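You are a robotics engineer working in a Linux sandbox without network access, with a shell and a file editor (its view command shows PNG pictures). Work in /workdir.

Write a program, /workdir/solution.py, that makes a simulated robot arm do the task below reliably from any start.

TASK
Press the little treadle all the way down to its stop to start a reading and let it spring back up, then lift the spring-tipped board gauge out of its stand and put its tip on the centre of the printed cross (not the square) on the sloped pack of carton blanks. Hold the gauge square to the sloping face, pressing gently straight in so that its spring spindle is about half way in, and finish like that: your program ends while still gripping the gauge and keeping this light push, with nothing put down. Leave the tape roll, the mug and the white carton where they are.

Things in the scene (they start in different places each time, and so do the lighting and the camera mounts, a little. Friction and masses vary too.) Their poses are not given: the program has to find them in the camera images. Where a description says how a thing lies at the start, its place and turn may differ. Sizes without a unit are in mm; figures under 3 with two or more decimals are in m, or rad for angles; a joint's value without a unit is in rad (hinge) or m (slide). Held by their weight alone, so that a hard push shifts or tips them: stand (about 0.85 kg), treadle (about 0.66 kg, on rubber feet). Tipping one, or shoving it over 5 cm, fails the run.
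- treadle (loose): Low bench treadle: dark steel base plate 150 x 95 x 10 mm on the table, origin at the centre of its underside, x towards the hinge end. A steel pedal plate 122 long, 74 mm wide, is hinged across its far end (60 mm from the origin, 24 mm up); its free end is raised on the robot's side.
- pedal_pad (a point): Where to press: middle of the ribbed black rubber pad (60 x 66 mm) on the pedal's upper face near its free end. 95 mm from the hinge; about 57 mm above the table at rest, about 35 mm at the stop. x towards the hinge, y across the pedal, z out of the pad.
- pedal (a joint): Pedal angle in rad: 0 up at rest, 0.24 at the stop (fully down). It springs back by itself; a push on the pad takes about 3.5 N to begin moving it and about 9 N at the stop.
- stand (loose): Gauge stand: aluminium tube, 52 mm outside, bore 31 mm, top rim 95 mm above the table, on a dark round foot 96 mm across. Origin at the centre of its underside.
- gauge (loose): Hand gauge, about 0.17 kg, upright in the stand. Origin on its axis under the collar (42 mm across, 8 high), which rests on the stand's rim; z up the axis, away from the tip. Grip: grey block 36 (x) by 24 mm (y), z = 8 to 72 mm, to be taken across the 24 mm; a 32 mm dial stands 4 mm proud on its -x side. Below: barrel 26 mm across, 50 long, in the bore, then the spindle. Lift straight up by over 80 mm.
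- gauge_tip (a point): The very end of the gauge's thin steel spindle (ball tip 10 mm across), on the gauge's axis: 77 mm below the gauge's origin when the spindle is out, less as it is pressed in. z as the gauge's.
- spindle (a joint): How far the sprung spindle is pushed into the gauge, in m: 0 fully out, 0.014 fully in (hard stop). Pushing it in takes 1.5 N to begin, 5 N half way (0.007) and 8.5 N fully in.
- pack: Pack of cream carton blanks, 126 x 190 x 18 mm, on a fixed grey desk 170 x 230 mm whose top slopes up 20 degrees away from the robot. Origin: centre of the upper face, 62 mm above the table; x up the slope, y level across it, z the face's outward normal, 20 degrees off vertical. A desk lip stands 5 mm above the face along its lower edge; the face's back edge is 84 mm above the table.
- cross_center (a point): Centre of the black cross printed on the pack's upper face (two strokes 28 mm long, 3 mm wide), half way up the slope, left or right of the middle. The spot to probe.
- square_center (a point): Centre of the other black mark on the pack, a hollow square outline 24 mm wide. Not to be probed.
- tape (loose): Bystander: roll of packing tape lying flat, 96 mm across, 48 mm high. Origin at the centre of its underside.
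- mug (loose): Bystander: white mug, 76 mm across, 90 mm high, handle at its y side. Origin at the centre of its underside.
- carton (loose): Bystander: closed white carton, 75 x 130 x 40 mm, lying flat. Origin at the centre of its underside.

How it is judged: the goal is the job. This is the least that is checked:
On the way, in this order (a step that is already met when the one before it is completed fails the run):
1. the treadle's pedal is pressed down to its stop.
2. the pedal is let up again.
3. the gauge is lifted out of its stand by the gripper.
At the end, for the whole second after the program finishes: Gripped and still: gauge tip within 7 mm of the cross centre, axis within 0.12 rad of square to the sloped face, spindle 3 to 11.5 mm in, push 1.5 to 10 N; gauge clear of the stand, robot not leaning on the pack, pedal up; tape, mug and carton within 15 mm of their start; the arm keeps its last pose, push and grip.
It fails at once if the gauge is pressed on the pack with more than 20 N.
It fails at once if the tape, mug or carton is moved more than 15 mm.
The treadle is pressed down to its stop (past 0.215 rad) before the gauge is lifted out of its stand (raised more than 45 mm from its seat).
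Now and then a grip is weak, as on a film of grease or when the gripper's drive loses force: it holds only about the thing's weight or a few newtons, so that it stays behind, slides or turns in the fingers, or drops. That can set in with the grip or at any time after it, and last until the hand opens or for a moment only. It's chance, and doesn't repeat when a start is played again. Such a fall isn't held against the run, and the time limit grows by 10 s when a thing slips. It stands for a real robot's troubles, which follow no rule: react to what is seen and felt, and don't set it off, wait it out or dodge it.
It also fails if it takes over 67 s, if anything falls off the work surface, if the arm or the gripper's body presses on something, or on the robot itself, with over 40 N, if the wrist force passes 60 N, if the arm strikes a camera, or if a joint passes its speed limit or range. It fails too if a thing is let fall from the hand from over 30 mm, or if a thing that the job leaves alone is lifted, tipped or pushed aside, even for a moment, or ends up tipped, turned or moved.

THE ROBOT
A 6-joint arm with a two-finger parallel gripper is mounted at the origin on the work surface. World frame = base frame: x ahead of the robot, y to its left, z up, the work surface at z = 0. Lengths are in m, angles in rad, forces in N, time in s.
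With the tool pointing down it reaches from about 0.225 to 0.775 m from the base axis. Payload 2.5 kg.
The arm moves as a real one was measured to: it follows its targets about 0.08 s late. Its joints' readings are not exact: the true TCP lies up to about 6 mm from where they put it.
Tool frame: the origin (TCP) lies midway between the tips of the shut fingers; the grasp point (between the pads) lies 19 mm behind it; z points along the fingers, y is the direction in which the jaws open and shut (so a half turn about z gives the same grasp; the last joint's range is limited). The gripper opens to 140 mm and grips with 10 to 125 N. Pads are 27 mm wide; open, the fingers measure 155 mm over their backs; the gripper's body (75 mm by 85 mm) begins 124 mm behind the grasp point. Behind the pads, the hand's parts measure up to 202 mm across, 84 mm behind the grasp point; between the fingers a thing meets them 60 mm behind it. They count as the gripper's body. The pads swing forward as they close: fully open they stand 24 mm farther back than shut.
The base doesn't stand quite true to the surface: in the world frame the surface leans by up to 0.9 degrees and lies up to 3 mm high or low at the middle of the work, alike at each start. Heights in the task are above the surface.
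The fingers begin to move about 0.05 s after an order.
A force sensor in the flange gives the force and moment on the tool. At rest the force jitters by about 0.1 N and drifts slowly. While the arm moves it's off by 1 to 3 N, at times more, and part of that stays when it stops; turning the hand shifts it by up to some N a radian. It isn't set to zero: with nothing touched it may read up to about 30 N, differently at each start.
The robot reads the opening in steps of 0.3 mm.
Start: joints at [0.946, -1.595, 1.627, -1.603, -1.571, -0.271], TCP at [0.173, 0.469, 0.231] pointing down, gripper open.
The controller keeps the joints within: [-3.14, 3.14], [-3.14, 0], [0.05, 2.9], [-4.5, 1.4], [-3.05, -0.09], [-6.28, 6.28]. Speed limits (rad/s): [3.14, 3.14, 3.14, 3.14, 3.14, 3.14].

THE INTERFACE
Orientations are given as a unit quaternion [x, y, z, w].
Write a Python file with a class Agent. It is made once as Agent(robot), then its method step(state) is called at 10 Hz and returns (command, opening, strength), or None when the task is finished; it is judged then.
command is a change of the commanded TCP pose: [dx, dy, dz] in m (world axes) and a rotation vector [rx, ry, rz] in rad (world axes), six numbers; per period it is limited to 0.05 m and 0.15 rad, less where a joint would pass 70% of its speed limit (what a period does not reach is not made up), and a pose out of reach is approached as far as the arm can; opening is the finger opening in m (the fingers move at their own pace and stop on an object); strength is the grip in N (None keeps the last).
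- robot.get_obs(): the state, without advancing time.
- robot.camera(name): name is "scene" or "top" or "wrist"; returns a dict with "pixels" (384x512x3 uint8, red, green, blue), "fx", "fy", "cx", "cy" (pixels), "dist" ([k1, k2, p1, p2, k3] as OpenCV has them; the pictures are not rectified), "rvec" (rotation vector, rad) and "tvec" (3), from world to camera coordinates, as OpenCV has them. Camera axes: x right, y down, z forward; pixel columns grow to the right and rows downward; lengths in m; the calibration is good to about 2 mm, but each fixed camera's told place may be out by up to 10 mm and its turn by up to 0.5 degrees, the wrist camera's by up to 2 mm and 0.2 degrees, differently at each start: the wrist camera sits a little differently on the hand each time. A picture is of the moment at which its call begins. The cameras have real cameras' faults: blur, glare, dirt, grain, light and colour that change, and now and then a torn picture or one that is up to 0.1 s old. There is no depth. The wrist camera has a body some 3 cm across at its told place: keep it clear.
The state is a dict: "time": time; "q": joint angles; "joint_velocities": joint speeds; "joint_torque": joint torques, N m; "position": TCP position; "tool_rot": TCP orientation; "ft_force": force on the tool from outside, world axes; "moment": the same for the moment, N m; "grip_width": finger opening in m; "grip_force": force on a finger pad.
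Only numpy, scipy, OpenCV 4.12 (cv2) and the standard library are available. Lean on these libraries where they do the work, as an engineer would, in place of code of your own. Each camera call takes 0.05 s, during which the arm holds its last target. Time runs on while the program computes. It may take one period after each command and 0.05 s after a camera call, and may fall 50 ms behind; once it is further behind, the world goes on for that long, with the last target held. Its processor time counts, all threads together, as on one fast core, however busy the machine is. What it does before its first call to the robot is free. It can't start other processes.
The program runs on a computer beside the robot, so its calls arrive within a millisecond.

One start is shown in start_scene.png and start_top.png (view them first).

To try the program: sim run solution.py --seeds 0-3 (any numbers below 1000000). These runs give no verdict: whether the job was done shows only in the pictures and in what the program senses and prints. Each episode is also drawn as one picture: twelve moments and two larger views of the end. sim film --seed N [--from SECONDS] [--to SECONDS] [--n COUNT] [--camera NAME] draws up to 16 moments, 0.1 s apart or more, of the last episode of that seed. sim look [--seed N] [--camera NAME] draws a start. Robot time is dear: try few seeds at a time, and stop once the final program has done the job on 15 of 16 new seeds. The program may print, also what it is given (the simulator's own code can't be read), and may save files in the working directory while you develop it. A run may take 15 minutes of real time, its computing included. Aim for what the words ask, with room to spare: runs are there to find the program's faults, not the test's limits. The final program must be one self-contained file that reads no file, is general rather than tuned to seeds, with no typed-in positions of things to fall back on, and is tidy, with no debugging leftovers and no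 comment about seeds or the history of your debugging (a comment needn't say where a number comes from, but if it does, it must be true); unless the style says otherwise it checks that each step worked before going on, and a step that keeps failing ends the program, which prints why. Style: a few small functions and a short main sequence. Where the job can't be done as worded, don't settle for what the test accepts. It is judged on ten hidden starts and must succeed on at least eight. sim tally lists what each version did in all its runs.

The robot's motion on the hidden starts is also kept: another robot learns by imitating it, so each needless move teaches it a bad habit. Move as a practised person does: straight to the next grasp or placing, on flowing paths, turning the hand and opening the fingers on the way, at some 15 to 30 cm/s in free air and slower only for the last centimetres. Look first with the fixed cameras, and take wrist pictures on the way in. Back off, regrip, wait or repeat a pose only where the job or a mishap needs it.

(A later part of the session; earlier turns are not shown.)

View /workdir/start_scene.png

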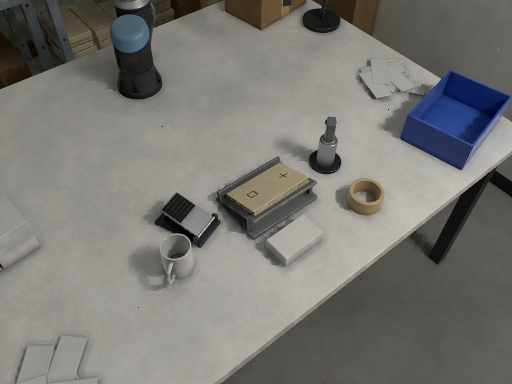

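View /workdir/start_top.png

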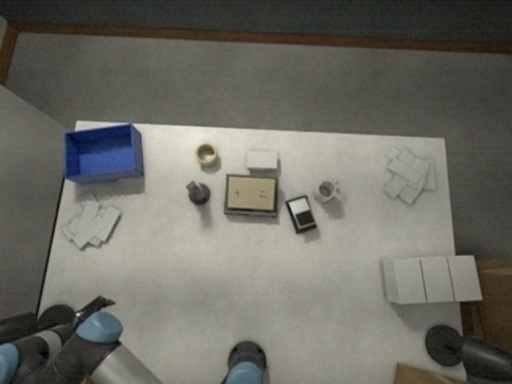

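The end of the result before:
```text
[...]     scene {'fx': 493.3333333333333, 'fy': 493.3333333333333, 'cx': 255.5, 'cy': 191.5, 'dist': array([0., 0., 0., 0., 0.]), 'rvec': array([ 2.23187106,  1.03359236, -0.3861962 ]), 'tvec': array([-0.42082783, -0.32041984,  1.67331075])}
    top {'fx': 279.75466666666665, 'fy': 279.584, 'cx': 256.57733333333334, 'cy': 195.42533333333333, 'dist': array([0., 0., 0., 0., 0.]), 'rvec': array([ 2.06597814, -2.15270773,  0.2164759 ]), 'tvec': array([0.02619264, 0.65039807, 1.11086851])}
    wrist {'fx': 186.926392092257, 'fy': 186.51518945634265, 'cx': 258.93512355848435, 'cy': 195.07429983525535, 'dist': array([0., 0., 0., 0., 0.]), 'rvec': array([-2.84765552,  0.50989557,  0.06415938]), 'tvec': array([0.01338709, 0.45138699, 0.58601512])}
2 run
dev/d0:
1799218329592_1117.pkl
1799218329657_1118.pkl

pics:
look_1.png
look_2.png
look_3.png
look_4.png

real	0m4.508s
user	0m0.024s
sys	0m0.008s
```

```bash
cd /workdir; rm dev/d0/*; cat > dev/grab.py <<'E'
import numpy as np, pickle, os, time
class Agent:
    def __init__(s, robot): s.r=robot
    def step(s, st):
        d={'st':st}
        for n in ('scene','top','wrist'):
            d[n]=[s.r.camera(n) for _ in range(2)]
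        f='/workdir/dev/d0/tmp%d_%d.pkl'%(time.time()*1000,os.getpid())
        pickle.dump(d,open(f,'wb'))
        print('FILE',f)
        return None
E
cat > dev/ren.py <<'E'
import sys,re,os
seed=None
for l in sys.stdin:
    m=re.match(r'seed (\d+)',l)
    if m: seed=int(m[1])
    m=re.search(r'FILE (\S+)',l)
    if m:
        if os.path.exists(m[1]): os.rename(m[1],os.path.dirname(m[1])+'/s%d.pkl'%seed)
    elif len(sys.argv)>1: print(l,end='')
E
sim run dev/grab.py --seeds 0-23 | python3 dev/ren.py; ls dev/d0
cat > dev/m.py <<'E'
import pickle,cv2,numpy as np
from scipy.spatial.transform import Rotation as R
np.set_printoptions(precision=4,suppress=True)
D=[pickle.load(open(f'dev/d0/s{i}.pkl','rb')) for i in range(24)]
for n in ('scene','top','wrist'):
  for d in D[:6]:
    c=d[n][0];Rm=R.from_rotvec(c['rvec']).as_matrix();print(n,-Rm.T@c['tvec'],Rm[2],c['fx'],c['dist'])
d=D[0];c=d['wrist'][0];Rm=R.from_rotvec(c['rvec']).as_matrix();Rt=R.from_quat(d['st']['tool_rot']).as_matrix()
print(Rt.T@(-Rm.T@c['tvec']-d['st']['position']));print(Rt.T@Rm.T)
def ortho(c,z,res=0.002):
    xs=np.arange(0.9,0.2,-res);ys=np.arange(0.5,-0.5,-res)
    X,Y=np.meshgrid(xs,ys,indexing='ij');P=np.stack([X,Y,0*X+z],-1)
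    Q=P@R.from_rotvec(c['rvec']).as_matrix().T+c['tvec']
    u=(Q[...,0]/Q[...,2]*c['fx']+c['cx']).astype('f');v=(Q[...,1]/Q[...,2]*c['fy']+c['cy']).astype('f')
    return cv2.remap(c['pixels'],u,v,cv2.INTER_CUBIC)[...,::-1]
for n in ('top','scene'):
  for b in range(2):
    ims=[ortho(d[n][0],0) for d in D[b*12:b*12+12]]
    cv2.imwrite(f'dev/o_{n}{b}.png',np.vstack([np.hstack(ims[i*3:i*3+3]) for i in range(4)]))
E
python3 dev/m.py
```

```text
s0.pkl
s1.pkl
s10.pkl
s11.pkl
s12.pkl
s13.pkl
s14.pkl
s15.pkl
s16.pkl
s17.pkl
s18.pkl
s19.pkl
s2.pkl
s20.pkl
s21.pkl
s22.pkl
s23.pkl
s3.pkl
s4.pkl
s5.pkl
s6.pkl
s7.pkl
s8.pkl
s9.pkl
scene [ 1.2912 -0.5311  1.0897] [-0.4972  0.4032 -0.7683] 493.3333333333333 [0. 0. 0. 0. 0.]
scene [ 1.2954 -0.5515  1.0476] [-0.5014  0.4283 -0.7518] 493.3333333333333 [0. 0. 0. 0. 0.]
scene [ 1.3091 -0.5218  1.0714] [-0.5045  0.3917 -0.7695] 493.3333333333333 [0. 0. 0. 0. 0.]
scene [ 1.3096 -0.5363  1.073 ] [-0.5012  0.3949 -0.7699] 493.3333333333333 [0. 0. 0. 0. 0.]
scene [ 1.3068 -0.5124  1.076 ] [-0.5204  0.3998 -0.7546] 493.3333333333333 [0. 0. 0. 0. 0.]
scene [ 1.2993 -0.5408  1.0739] [-0.497   0.4081 -0.7658] 493.3333333333333 [0. 0. 0. 0. 0.]
top [ 0.4293 -0.0123  1.2036] [ 0.1988 -0.007  -0.98  ] 279.75466666666665 [0. 0. 0. 0. 0.]
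top [ 0.4069 -0.0002  1.2215] [ 0.207  -0.0003 -0.9783] 279.75466666666665 [0. 0. 0. 0. 0.]
top [0.4219 0.0149 1.2312] [ 0.2041 -0.0274 -0.9786] 279.75466666666665 [0. 0. 0. 0. 0.]
top [ 0.4345 -0.0017  1.2312] [ 0.1725  0.0043 -0.985 ] 279.75466666666665 [0. 0. 0. 0. 0.]
top [ 0.4088 -0.0139  1.2232] [ 0.2075  0.0117 -0.9782] 279.75466666666665 [0. 0. 0. 0. 0.]
top [0.4189 0.0103 1.2119] [ 0.1957 -0.0234 -0.9804] 279.75466666666665 [0. 0. 0. 0. 0.]
wrist [0.1897 0.5516 0.455 ] [-0.0862 -0.2338 -0.9685] 186.926392092257 [0. 0. 0. 0. 0.]
wrist [0.1897 0.5516 0.455 ] [-0.0862 -0.2338 -0.9685] 186.926392092257 [0. 0. 0. 0. 0.]
wrist [0.1897 0.5516 0.455 ] [-0.0862 -0.2338 -0.9685] 186.926392092257 [0. 0. 0. 0. 0.]
wrist [0.1897 0.5516 0.455 ] [-0.0862 -0.2338 -0.9685] 186.926392092257 [0. 0. 0. 0. 0.]
wrist [0.1897 0.5516 0.455 ] [-0.0862 -0.2338 -0.9685] 186.926392092257 [0. 0. 0. 0. 0.]
wrist [0.1897 0.5516 0.455 ] [-0.0862 -0.2338 -0.9685] 186.926392092257 [0. 0. 0. 0. 0.]
[ 0.0832 -0.0132 -0.2239]
[[-0.0006 -0.9685 -0.2492]
 [ 1.     -0.0006  0.0001]
 [-0.0003 -0.2492  0.9685]]
```

View /workdir/dev/o_top0.png

View /workdir/dev/o_scene0.png

View /workdir/dev/o_top1.png

View /workdir/dev/o_scene1.png

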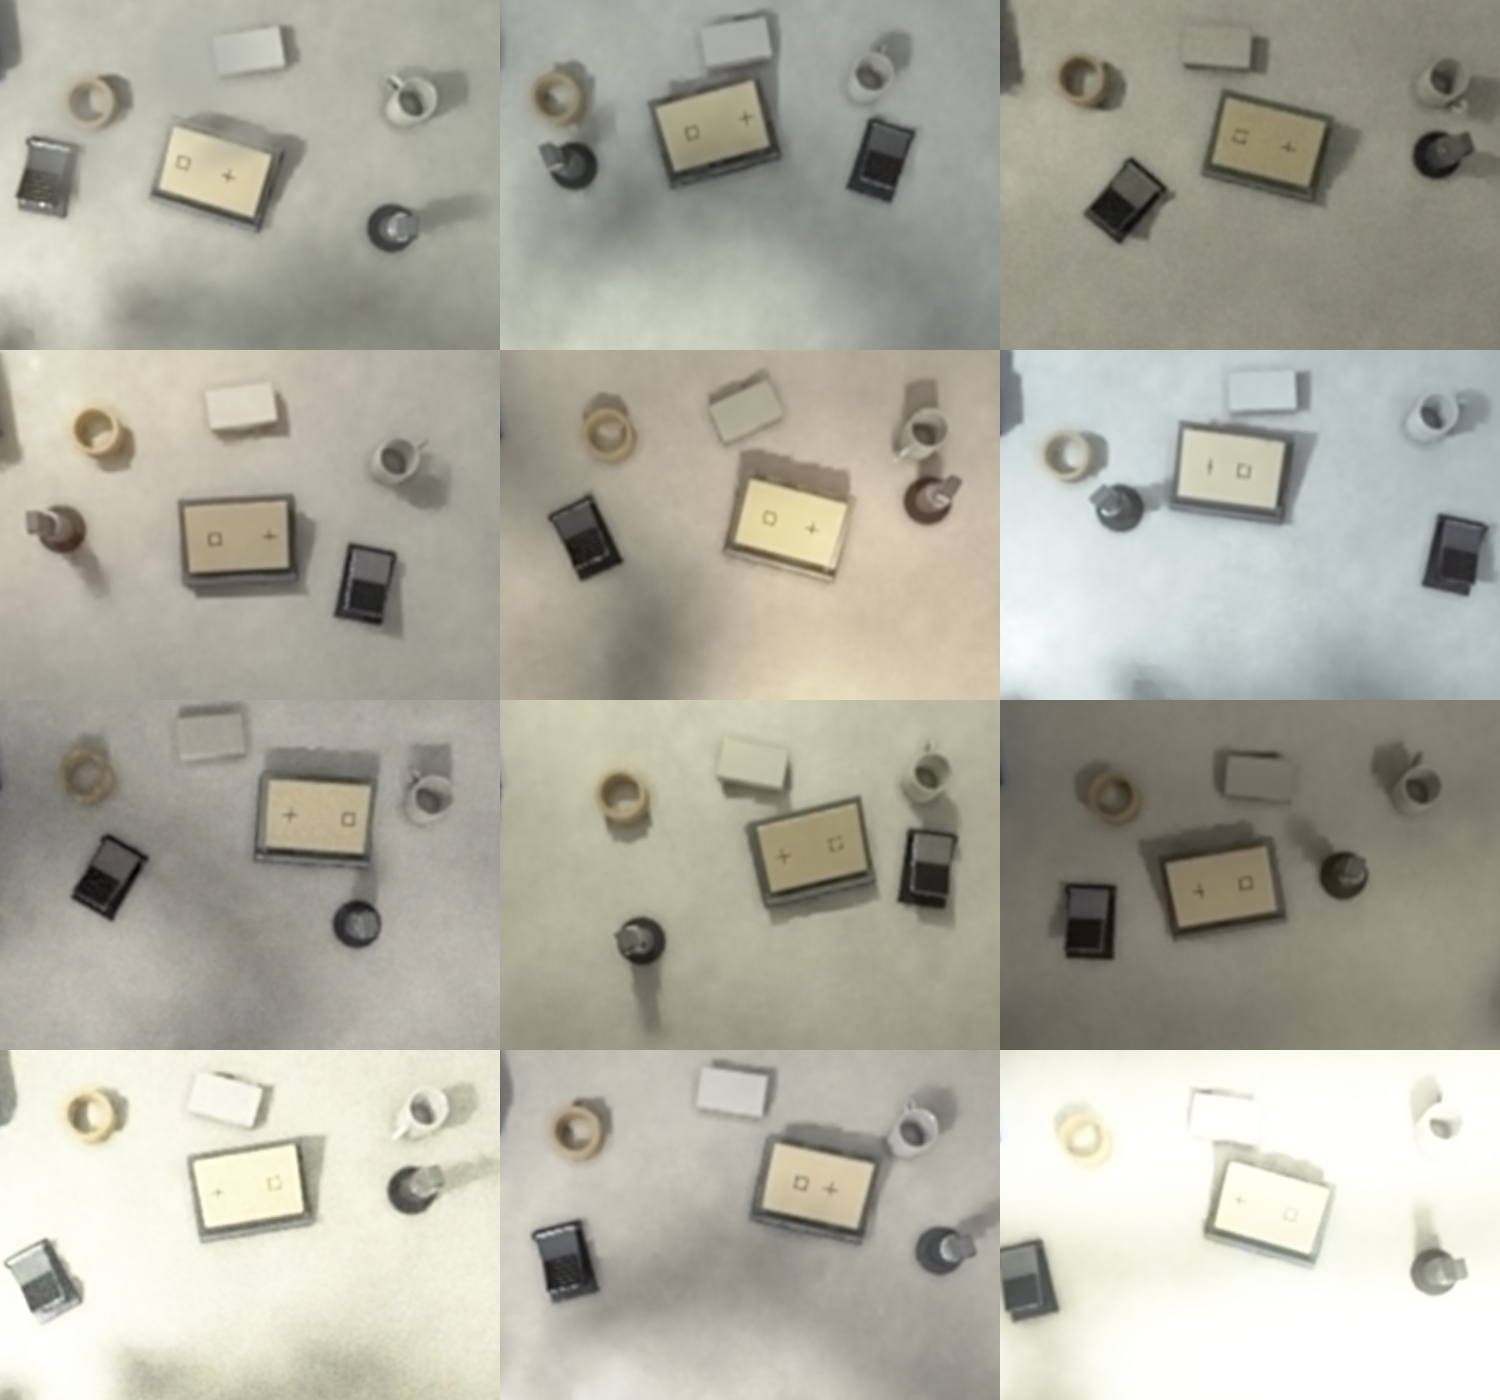

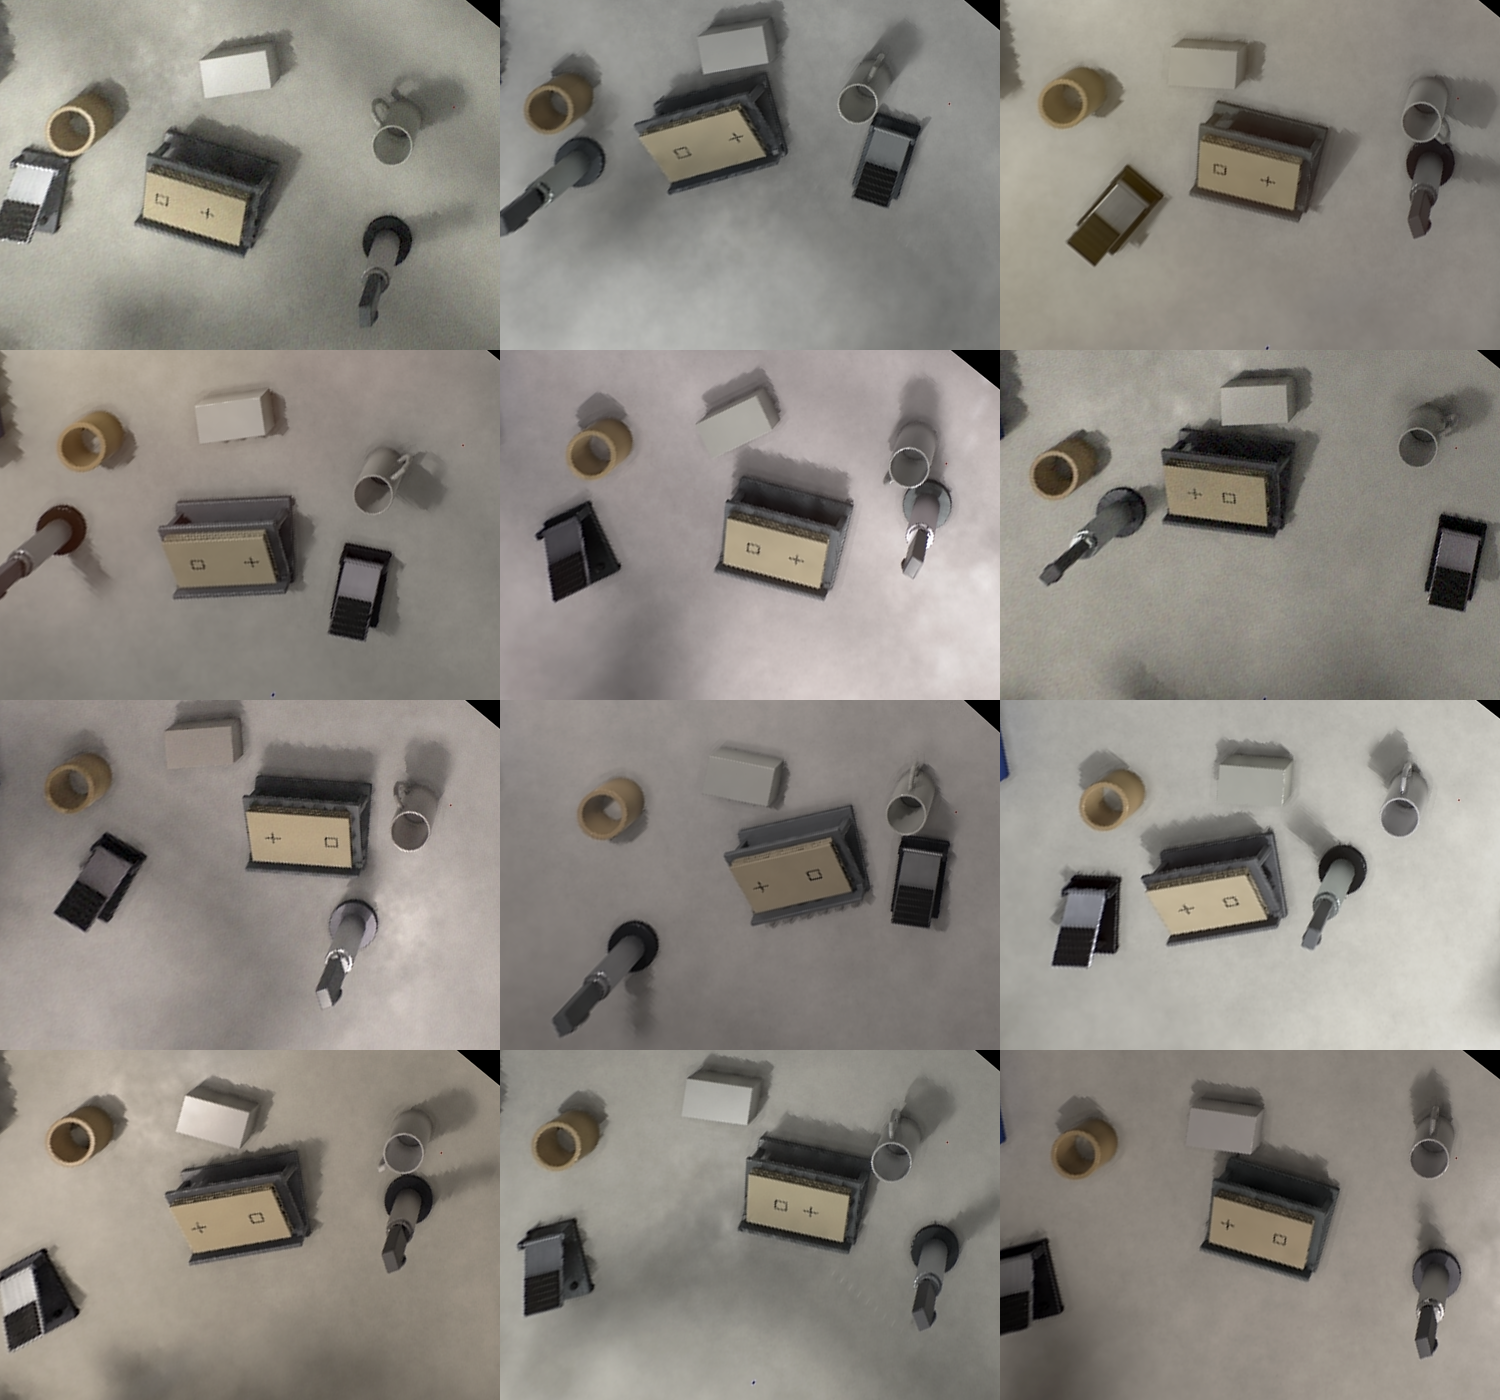

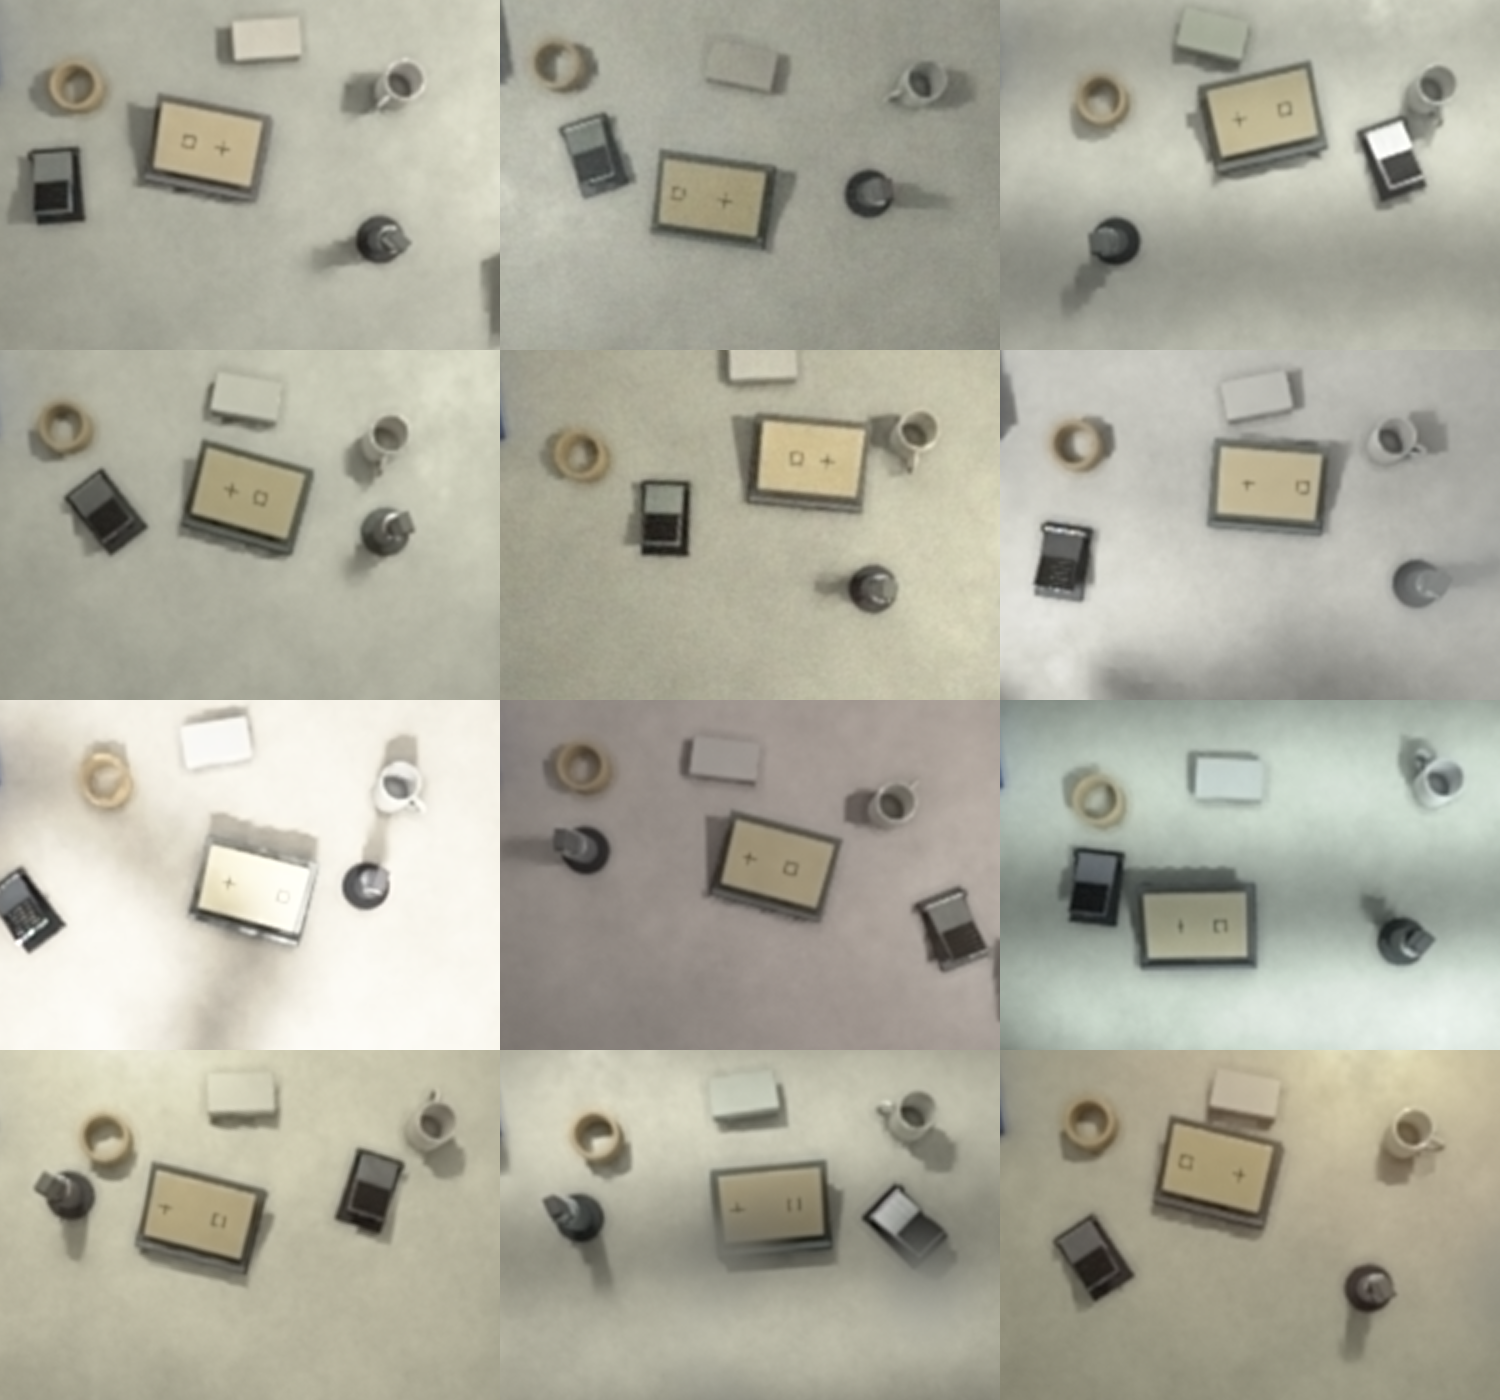

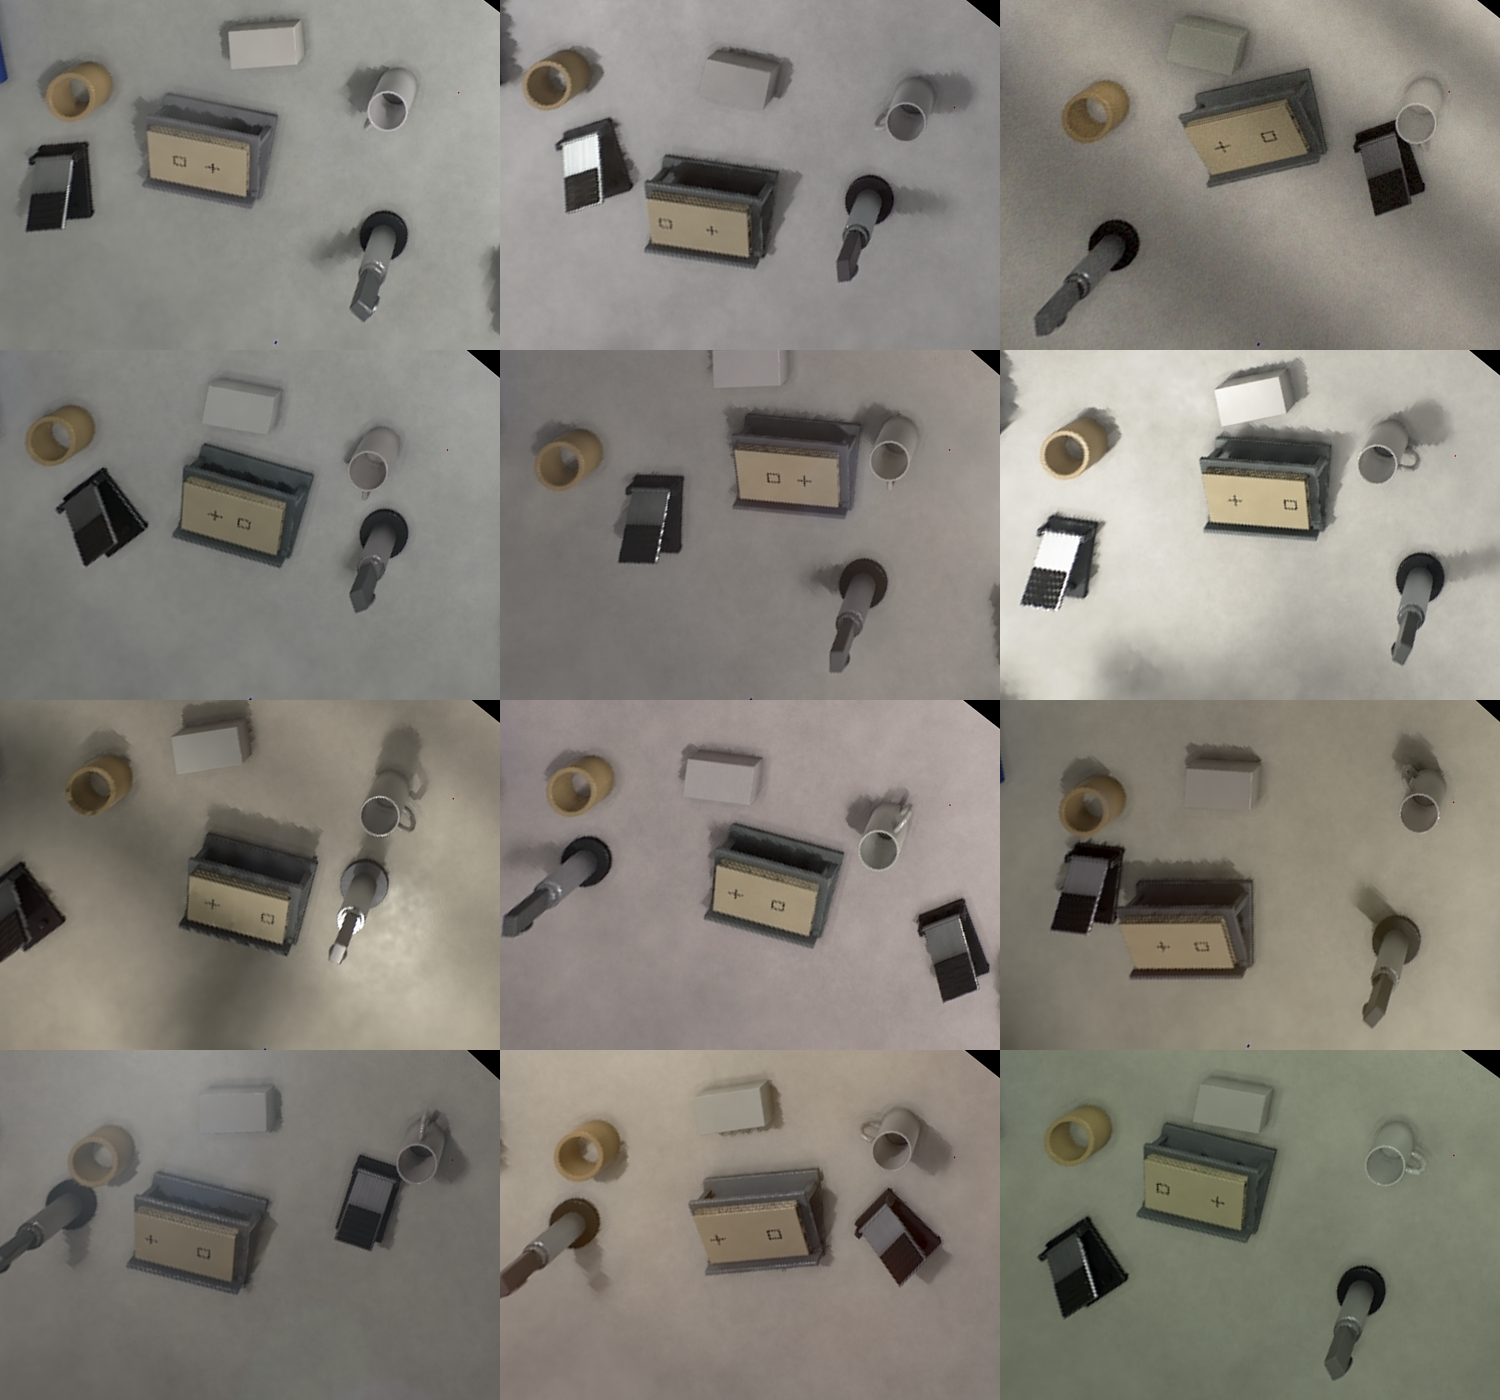

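```bash
mkdir -p /workdir/dev/d1; cd /workdir; cat > dev/tour.py <<'E'
import numpy as np, pickle, os, time
from scipy.spatial.transform import Rotation as R
def down(yaw): return R.from_euler('z',yaw)*R.from_euler('x',np.pi)
class Agent:
    def __init__(s, robot): s.r=robot; s.g=None; s.log=[]; s.im=[]
    def step(s, st):
        s.st=st
        if s.g is None:
            s.p=st['position'].copy(); s.R=R.from_quat(st['tool_rot']); s.g=s.main(); s.w=0.14
        s.log.append((st,s.p.copy()))
        try: return next(s.g)
        except StopIteration:
            f='/workdir/dev/d1/tmp%d.pkl'%os.getpid(); pickle.dump((s.log,s.im),open(f,'wb')); print('FILE',f)
    def go(s,p,Rg,v=0.25,wait=2):
        p=np.array(p);p0=s.p.copy();rv=(Rg*s.R.inv()).as_rotvec()
        n=int(max(np.linalg.norm(p-p0)/v,np.linalg.norm(rv)/1.2,.2)*15)+1
        u=(1-np.cos(np.linspace(0,np.pi,n+1)))/2
        for d in np.diff(u):
            s.p=s.p+d*(p-p0); yield np.r_[d*(p-p0),d*rv],s.w,40
        s.R=Rg
        for _ in range(wait): yield np.zeros(6),s.w,40
        s.im.append((s.st,s.r.camera('wrist')))
    def main(s):
        s.w=0.0
        yield from s.go([0.50,0.41,0.14],down(0))
        yield from s.go([0.46,0.41,0.08],down(0))
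        s.w=0.07
        yield from s.go([0.5,0.06,0.2],down(0))
        yield from s.go([0.444,-0.284,0.25],down(0))
        yield from s.go([0.444,-0.284,0.19],down(0))
        yield from s.go([0.444,-0.284,0.19],down(-1.2))
        yield from s.go([0.36,-0.284,0.12+.07],down(-np.pi))
E
sim run dev/tour.py --seeds 0 | python3 dev/ren.py v
cat > dev/m.py <<'E'
import pickle,cv2,numpy as np
np.set_printoptions(precision=4,suppress=True,linewidth=200)
log,im=pickle.load(open('dev/d1/s0.pkl','rb'))
ims=[cv2.resize(c['pixels'][...,::-1],None,fx=1.5,fy=1.5,interpolation=cv2.INTER_CUBIC) for s,c in im]
cv2.imwrite('dev/a.png',np.vstack([np.hstack(ims[:2]),np.hstack(ims[2:4])]))
cv2.imwrite('dev/b.png',np.vstack([np.hstack(ims[4:6]),np.hstack([ims[6],ims[6]*0])]))
for s,p in log: print('%.2f'%s['time'],p,(s['position']-p)*1000,s['ft_force']-log[0][0]['ft_force'],'%.4f'%s['grip_width'],'%.1f'%s['grip_force'])
E
python3 dev/m.py
```

```text
seed 0: ran (14.65 s)
  peaks (forces smoothed over 0.04 s; joint_speed as a share of its limit): {'wrist_N': 1.87, 'joint_speed': 0.37}
  printed:
seed 0 drawn, picture: /workdir/pics/film_27_0.png
1 run
0.00 [0.1732 0.469  0.2312] [0. 0. 0.] [0. 0. 0.] 0.1401 0.0
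0.10 [0.1751 0.4687 0.2307] [-1.2347  0.2665  0.4049] [-0.405  -0.0732 -0.1169] 0.1301 0.0
0.20 [0.1805 0.4677 0.2292] [-3.8575  0.7458  1.1301] [-1.9343  0.9233 -0.7802] 0.1051 0.0
0.30 [0.1894 0.4661 0.2267] [-6.5078  1.256   1.8805] [-1.5796 -0.2272  0.5809] 0.0801 0.0
0.40 [0.2016 0.4639 0.2233] [-8.9959  1.7227  2.5807] [-1.1947 -0.0276  0.7212] 0.0550 0.0
0.50 [0.2168 0.4611 0.219 ] [-11.2869   2.1745   3.1968] [-0.0707 -0.138   0.3453] 0.0300 0.0
0.60 [0.2347 0.4579 0.214 ] [-13.3108   2.5679   3.806 ] [-0.7233 -0.5459  0.1461] 0.0053 0.0
0.70 [0.2549 0.4543 0.2084] [-15.0659   2.9337   4.3038] [-0.59   -0.3149 -0.1671] 0.0000 0.0
0.80 [0.2769 0.4503 0.2022] [-16.4721   3.1998   4.6636] [ 0.289  -0.0101 -0.9907] 0.0000 0.0
0.90 [0.3003 0.4461 0.1957] [-17.5107   3.4095   4.9899] [ 0.7869 -1.2853 -0.4672] 0.0000 0.0
1.00 [0.3244 0.4417 0.189 ] [-18.1266   3.5166   5.1536] [ 1.7809 -0.5741 -1.1671] 0.0000 0.0
1.10 [0.3488 0.4373 0.1822] [-18.3794   3.5678   5.2483] [ 2.4772 -1.1273 -0.6957] 0.0000 0.0
1.20 [0.373  0.4329 0.1754] [-18.226    3.5292   5.174 ] [ 4.1333 -0.3277 -0.9159] 0.0000 0.0
1.30 [0.3963 0.4287 0.1689] [-17.641    3.3897   5.0088] [ 1.3148 -2.1    -0.4718] 0.0000 0.0
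1.40 [0.4183 0.4248 0.1628] [-16.6528   3.1659   4.7007] [ 3.3414 -0.1993 -0.8001] 0.0000 0.0
1.50 [0.4385 0.4211 0.1572] [-15.3123   2.8805   4.3451] [ 3.962 -1.065 -0.323] 0.0000 0.0
1.60 [0.4564 0.4179 0.1522] [-13.6176   2.5335   3.8126] [ 4.073  -1.7506 -0.3131] 0.0000 0.0
1.70 [0.4716 0.4151 0.1479] [-11.6371   2.1482   3.2141] [ 3.6887 -3.749  -0.3755] 0.0000 0.0
1.80 [0.4838 0.4129 0.1445] [-9.3909  1.6891  2.567 ] [ 3.5672 -3.8642 -0.6684] 0.0000 0.0
1.90 [0.4927 0.4113 0.142 ] [-6.9027  1.2176  1.868 ] [ 4.8091 -4.6736 -0.302 ] 0.0000 0.0
2.00 [0.4982 0.4103 0.1405] [-4.2975  0.708   1.1341] [ 4.0113 -4.3007 -0.6494] 0.0000 0.0
2.10 [0.5  0.41 0.14] [-1.584   0.2336  0.345 ] [ 3.7858 -4.4272 -0.4461] 0.0000 0.0
2.20 [0.5  0.41 0.14] [-0.1076 -0.0385 -0.0756] [ 3.8141 -3.998  -0.5969] 0.0000 0.0
2.30 [0.5  0.41 0.14] [ 0.0121 -0.0278 -0.0387] [ 3.377  -3.747  -0.5435] 0.0000 0.0
2.45 [0.4962 0.41   0.1343] [2.7774 0.1137 4.0391] [ 4.3758 -3.602   0.3796] 0.0000 0.0
2.55 [0.4862 0.41   0.1193] [ 7.5578  0.151  10.8965] [ 5.2795 -4.5048  0.9691] 0.0000 0.0
2.65 [0.4738 0.41   0.1007] [ 9.4992  0.154  13.8281] [ 5.0195 -4.4698  0.1939] 0.0000 0.0
2.75 [0.4638 0.41   0.0857] [ 7.7306  0.0678 11.459 ] [ 4.7311 -3.5737 -1.3052] 0.0000 0.0
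2.85 [0.46 0.41 0.08] [ 2.9505 -0.0472  4.7167] [ 3.898  -5.5407 -0.7468] 0.0000 0.0
2.95 [0.46 0.41 0.08] [-0.0105 -0.0474  0.2363] [ 4.6796 -4.0649 -0.1913] 0.0000 0.0
3.05 [0.46 0.41 0.08] [-0.0357  0.0058  0.0061] [ 5.1232 -4.1004 -0.1588] 0.0000 0.0
3.20 [0.4602 0.4084 0.0806] [-0.1426  1.1077 -0.4108] [ 4.6358 -4.2791 -0.2232] 0.0100 0.0
3.30 [0.4607 0.4035 0.0822] [-0.4648  3.4502 -1.2121] [ 4.1042 -3.9799 -0.8283] 0.0347 0.0
3.40 [0.4617 0.3955 0.085 ] [-0.7592  5.8229 -2.0853] [ 3.2315 -4.0342  0.1185] 0.0598 0.0
3.50 [0.4629 0.3845 0.0887] [-0.9605  8.0881 -2.8114] [ 4.5964 -3.0559 -1.1185] 0.0701 0.0
3.60 [0.4645 0.3707 0.0935] [-1.1712 10.1839 -3.5242] [ 3.3018 -4.2457 -1.9993] 0.0701 0.0
3.70 [0.4663 0.3544 0.099 ] [-1.3595 12.095  -4.1787] [ 4.308  -4.3583 -0.2522] 0.0701 0.0
3.80 [0.4685 0.3359 0.1054] [-1.5225 13.81   -4.7382] [ 4.6036 -4.5616  0.2747] 0.0701 0.0
3.90 [0.4708 0.3155 0.1124] [-1.6373 15.2286 -5.1908] [ 4.4078 -4.5198 -1.7896] 0.0701 0.0
4.00 [0.4733 0.2936 0.1199] [-1.7362 16.3789 -5.594 ] [ 3.0537 -2.8282 -0.8433] 0.0701 0.0
4.10 [0.4759 0.2706 0.1278] [-1.8053 17.2421 -5.8446] [ 4.6034 -5.0947 -0.46  ] 0.0701 0.0
4.20 [0.4786 0.2469 0.1359] [-1.8298 17.7715 -6.0357] [ 5.2275 -4.9308  0.8329] 0.0701 0.0
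4.30 [0.4814 0.2231 0.1441] [-1.7763 17.9609 -6.0488] [ 4.9828 -4.5512 -0.452 ] 0.0701 0.0
4.40 [0.4841 0.1994 0.1522] [-1.8144 17.8354 -6.0542] [ 3.1382 -3.6829 -0.5179] 0.0701 0.0
4.50 [0.4867 0.1764 0.1601] [-1.7706 17.3441 -5.9013] [ 4.2428 -4.4099 -1.2194] 0.0701 0.0
4.60 [0.4892 0.1545 0.1676] [-1.689  16.5699 -5.6291] [ 4.9563 -3.5576 -0.3361] 0.0701 0.0
4.70 [0.4915 0.1341 0.1746] [-1.56   15.4829 -5.2142] [ 3.788  -5.2996  0.3618] 0.0701 0.0
4.80 [0.4937 0.1156 0.181 ] [-1.4356 14.0716 -4.7904] [ 3.7797 -4.6444 -1.0253] 0.0701 0.0
4.90 [0.4955 0.0993 0.1865] [-1.2576 12.4231 -4.2126] [ 4.6953 -5.0762 -0.0411] 0.0701 0.0
5.00 [0.4971 0.0855 0.1913] [-1.0643 10.5368 -3.5575] [ 4.6745 -4.9639 -0.5866] 0.0701 0.0
5.10 [0.4983 0.0745 0.195 ] [-0.8462  8.4496 -2.8432] [ 2.7942 -4.1461 -1.2704] 0.0701 0.0
5.20 [0.4993 0.0665 0.1978] [-0.6407  6.2077 -2.0942] [ 4.1903 -5.2164 -1.1278] 0.0701 0.0
5.30 [0.4998 0.0616 0.1994] [-0.3841  3.8407 -1.3116] [ 5.1363 -4.1734 -1.1139] 0.0701 0.0
5.40 [0.5  0.06 0.2 ] [-0.1151  1.442  -0.4673] [ 3.9841 -4.0179 -0.9158] 0.0701 0.0
5.50 [0.5  0.06 0.2 ] [ 0.0457  0.0815 -0.011 ] [ 4.0089 -4.6648 -0.6467] 0.0701 0.0
5.60 [0.5  0.06 0.2 ] [ 0.0106 -0.0075  0.0143] [ 4.0645 -4.6743 -0.6528] 0.0701 0.0
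5.75 [0.4997 0.0582 0.2003] [ 0.1952  1.2214 -0.1601] [ 4.6061 -4.2683 -0.2152] 0.0701 0.0
5.85 [0.4989 0.053  0.201 ] [ 0.5558  3.7388 -0.5363] [ 4.6547 -3.6045 -0.7925] 0.0701 0.0
5.95 [0.4975 0.0445 0.2023] [ 1.0118  6.268  -0.8876] [ 5.4686 -3.9033 -0.1783] 0.0701 0.0
6.05 [0.4956 0.0327 0.204 ] [ 1.4218  8.6844 -1.2427] [ 4.1536 -3.7082 -0.2315] 0.0701 0.0
6.15 [0.4932 0.018  0.2061] [ 1.8171 10.9258 -1.5888] [ 4.3411 -3.1496  0.3992] 0.0701 0.0
6.25 [0.4903 0.0006 0.2086] [ 2.1826 12.9167 -1.86  ] [ 3.3719 -3.9026 -0.028 ] 0.0701 0.0
6.35 [ 0.4871 -0.019   0.2115] [ 2.493  14.6546 -2.1236] [ 3.8745 -4.3224  0.6153] 0.0701 0.0
6.45 [ 0.4836 -0.0405  0.2146] [ 2.769  16.1004 -2.3279] [ 4.0884 -3.2998 -0.6009] 0.0701 0.0
6.55 [ 0.4799 -0.0635  0.218 ] [ 2.9944 17.2092 -2.4691] [ 2.4709 -5.1073 -0.8116] 0.0701 0.0
6.65 [ 0.476  -0.0875  0.2214] [ 3.1315 17.9929 -2.606 ] [ 5.7398 -4.5298 -0.7467] 0.0701 0.0
6.75 [ 0.472 -0.112  0.225] [ 3.2247 18.3972 -2.6394] [ 4.4052 -4.3966 -0.0626] 0.0701 0.0
6.85 [ 0.468  -0.1365  0.2286] [ 3.2288 18.4428 -2.6284] [ 5.8503 -4.0778  1.0378] 0.0701 0.0
6.95 [ 0.4641 -0.1605  0.232 ] [ 3.1823 18.0781 -2.6279] [ 3.551  -4.4003  0.5392] 0.0701 0.0
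7.05 [ 0.4604 -0.1835  0.2354] [ 3.0473 17.3823 -2.4866] [ 4.1179 -4.9498  0.6611] 0.0701 0.0
7.15 [ 0.4569 -0.205   0.2385] [ 2.844  16.3305 -2.341 ] [ 4.8557 -3.9368  1.4642] 0.0701 0.0
7.25 [ 0.4537 -0.2246  0.2414] [ 2.5914 14.9153 -2.1478] [ 3.7143 -4.3032 -1.7678] 0.0701 0.0
7.35 [ 0.4508 -0.242   0.2439] [ 2.2935 13.2046 -1.8758] [ 5.3473 -4.4092  0.6937] 0.0701 0.0
7.45 [ 0.4484 -0.2567  0.246 ] [ 1.9103 11.2203 -1.6258] [ 4.1428 -3.5989 -0.737 ] 0.0701 0.0
7.55 [ 0.4465 -0.2685  0.2477] [ 1.5213  9.0376 -1.3304] [ 4.8536 -3.6061 -0.4868] 0.0701 0.0
7.65 [ 0.4451 -0.277   0.249 ] [ 1.1056  6.6424 -1.0054] [ 3.8269 -4.928  -0.3582] 0.0701 0.0
7.75 [ 0.4443 -0.2822  0.2497] [ 0.6777  4.1289 -0.5973] [ 3.9558 -4.225  -0.2096] 0.0701 0.0
7.85 [ 0.444 -0.284  0.25 ] [ 0.2465  1.5328 -0.2615] [ 4.7689 -4.457   0.0496] 0.0701 0.0
7.95 [ 0.444 -0.284  0.25 ] [ 0.0096  0.0658 -0.0608] [ 4.4799 -4.1151 -0.4341] 0.0701 0.0
8.05 [ 0.444 -0.284  0.25 ] [-0.0206 -0.0367  0.0092] [ 4.6094 -3.8566 -0.5202] 0.0701 0.0
8.20 [ 0.444  -0.284   0.2412] [ 0.1756 -0.147   6.1897] [ 3.6772 -4.1045  1.3618] 0.0701 0.0
8.30 [ 0.444 -0.284  0.22 ] [ 0.3949 -0.382  15.5065] [ 4.9646 -4.7813  1.4403] 0.0701 0.0
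8.40 [ 0.444  -0.284   0.1988] [ 0.2111 -0.2067 16.0925] [ 3.9998 -4.6109  1.2485] 0.0701 0.0
8.50 [ 0.444 -0.284  0.19 ] [-0.2036  0.2431  7.2012] [ 4.3632 -3.644  -1.4322] 0.0701 0.0
8.60 [ 0.444 -0.284  0.19 ] [-0.2163  0.257   0.3391] [ 4.3939 -5.0791 -1.4508] 0.0701 0.0
8.70 [ 0.444 -0.284  0.19 ] [-0.0384  0.0791 -0.0676] [ 4.0208 -4.6719 -0.0705] 0.0701 0.0
8.85 [ 0.444 -0.284  0.19 ] [-0.0092 -0.007  -0.0011] [ 3.9138 -4.242  -0.2669] 0.0701 0.0
8.95 [ 0.444 -0.284  0.19 ] [-0.0002  0.0255 -0.0062] [ 2.7999 -5.3003 -0.0757] 0.0701 0.0
9.05 [ 0.444 -0.284  0.19 ] [0.0108 0.0045 0.0214] [ 3.241  -5.4926 -0.2374] 0.0701 0.0
9.15 [ 0.444 -0.284  0.19 ] [0.0106 0.0108 0.0155] [ 4.8529 -4.663   0.3902] 0.0701 0.0
9.25 [ 0.444 -0.284  0.19 ] [0.0021 0.032  0.0075] [ 4.3979 -5.6628  0.4071] 0.0701 0.0
9.35 [ 0.444 -0.284  0.19 ] [0.0041 0.0057 0.0109] [ 5.3078 -6.0451 -0.6075] 0.0701 0.0
9.45 [ 0.444 -0.284  0.19 ] [0.0093 0.0093 0.0062] [ 4.3464 -6.5998  0.7638] 0.0701 0.0
9.55 [ 0.444 -0.284  0.19 ] [0.0106 0.0105 0.0121] [ 3.8211 -7.112  -0.4257] 0.0701 0.0
9.65 [ 0.444 -0.284  0.19 ] [0.0107 0.0166 0.017 ] [ 4.1649 -9.3005  0.4812] 0.0701 0.0
9.75 [ 0.444 -0.284  0.19 ] [0.0208 0.0208 0.0444] [ 3.1025 -9.3048 -0.0446] 0.0701 0.0
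9.85 [ 0.444 -0.284  0.19 ] [-0.0001  0.0283 -0.0001] [ 3.0948 -8.841   0.7874] 0.0701 0.0
9.95 [ 0.444 -0.284  0.19 ] [0.0115 0.0008 0.0246] [ 2.3457 -9.2277 -0.4423] 0.0701 0.0
10.05 [ 0.444 -0.284  0.19 ] [-0.0128  0.0118  0.0107] [ 2.0959 -8.1853 -0.1473] 0.0701 0.0
10.15 [ 0.444 -0.284  0.19 ] [-0.008   0.0067  0.0038] [ 2.514  -9.0552 -0.2073] 0.0701 0.0
10.25 [ 0.444 -0.284  0.19 ] [-0.0078  0.0064  0.0146] [ 1.024  -9.9715  0.1581] 0.0701 0.0
10.35 [ 0.444 -0.284  0.19 ] [ 0.0054  0.0104 -0.004 ] [  1.4402 -10.723    0.0483] 0.0701 0.0
10.45 [ 0.444 -0.284  0.19 ] [ 0.006  -0.0025  0.0354] [ 1.4724 -9.6154 -0.2199] 0.0701 0.0
10.55 [ 0.444 -0.284  0.19 ] [0.0214 0.0231 0.0045] [ 1.6151 -9.5803 -0.0389] 0.0701 0.0
10.70 [ 0.4437 -0.284   0.19  ] [ 0.2141  0.0167 -0.0155] [ 2.0784 -9.8119  0.3988] 0.0701 0.0
10.80 [ 0.4427 -0.284   0.19  ] [ 0.6852  0.016  -0.0058] [  1.1211 -10.5823   0.22  ] 0.0701 0.0
10.90 [ 0.4411 -0.284   0.19  ] [ 1.1843  0.0228 -0.0203] [  2.2401 -10.4318  -0.4594] 0.0701 0.0
11.00 [ 0.4388 -0.284   0.19  ] [ 1.6407  0.0245 -0.0189] [  1.7708 -10.4128  -1.1016] 0.0701 0.0
11.10 [ 0.436 -0.284  0.19 ] [2.0838 0.0121 0.0078] [  1.0398 -11.8302  -0.8623] 0.0701 0.0
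11.20 [ 0.4326 -0.284   0.19  ] [ 2.4853  0.0213 -0.005 ] [-0.1639 -9.7236 -1.1992] 0.0701 0.0
11.30 [ 0.4288 -0.284   0.19  ] [ 2.8361  0.0467 -0.0451] [ -0.2788 -11.3501   0.3192] 0.0701 0.0
11.40 [ 0.4245 -0.284   0.19  ] [ 3.178  -0.0041  0.0127] [  0.1382 -11.5916  -0.8531] 0.0701 0.0
11.50 [ 0.4199 -0.284   0.19  ] [3.4636 0.0038 0.0213] [ -0.6942 -11.243   -2.078 ] 0.0701 0.0
11.60 [ 0.415 -0.284  0.19 ] [3.6567 0.0058 0.0069] [ -2.2594 -11.2316   0.2528] 0.0701 0.0
11.70 [ 0.4099 -0.284   0.19  ] [3.8336 0.0067 0.02  ] [ -2.1433 -11.624    0.093 ] 0.0701 0.0
11.80 [ 0.4046 -0.284   0.19  ] [3.9282 0.0247 0.0174] [ -2.4606 -10.5636   0.0072] 0.0701 0.0
11.90 [ 0.3994 -0.284   0.19  ] [ 3.9743 -0.0039  0.0235] [ -2.059  -11.2686  -0.5583] 0.0701 0.0
12.00 [ 0.3941 -0.284   0.19  ] [3.9494 0.0139 0.0176] [ -3.3904 -11.3265  -1.1955] 0.0701 0.0
12.10 [ 0.389 -0.284  0.19 ] [3.8532 0.0142 0.0414] [ -4.4446 -10.0578  -0.8854] 0.0701 0.0
12.20 [ 0.3841 -0.284   0.19  ] [3.701  0.014  0.0139] [-4.8486 -9.9436  1.2154] 0.0701 0.0
12.30 [ 0.3795 -0.284   0.19  ] [3.4829 0.0007 0.0088] [-5.7617 -8.5512 -0.8373] 0.0701 0.0
12.40 [ 0.3752 -0.284   0.19  ] [3.2251 0.0057 0.0235] [-6.8787 -7.855  -1.5958] 0.0701 0.0
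12.50 [ 0.3714 -0.284   0.19  ] [2.9267 0.0086 0.0226] [-5.8212 -6.89   -0.4034] 0.0701 0.0
12.60 [ 0.368 -0.284  0.19 ] [ 2.5806 -0.0199  0.0506] [-5.7211 -6.6478  0.3445] 0.0701 0.0
12.70 [ 0.3652 -0.284   0.19  ] [ 2.1672 -0.0136  0.0229] [-6.4221 -7.9371 -0.1461] 0.0701 0.0
12.80 [ 0.3629 -0.284   0.19  ] [1.733  0.0171 0.0375] [-6.4178 -6.3385 -0.4337] 0.0701 0.0
12.90 [ 0.3613 -0.284   0.19  ] [1.2857 0.0099 0.046 ] [-6.8237 -6.7841 -0.5605] 0.0701 0.0
13.00 [ 0.3603 -0.284   0.19  ] [0.7924 0.0099 0.0238] [-6.1155 -6.7234  0.0406] 0.0701 0.0
13.10 [ 0.36  -0.284  0.19 ] [0.2913 0.0057 0.0105] [-6.245  -5.6689 -0.4234] 0.0701 0.0
13.20 [ 0.36  -0.284  0.19 ] [0.0482 0.0189 0.0448] [-6.5705 -6.1722  0.2323] 0.0701 0.0
13.30 [ 0.36  -0.284  0.19 ] [0.007  0.0125 0.0313] [-6.6977 -6.7009 -0.547 ] 0.0701 0.0
```

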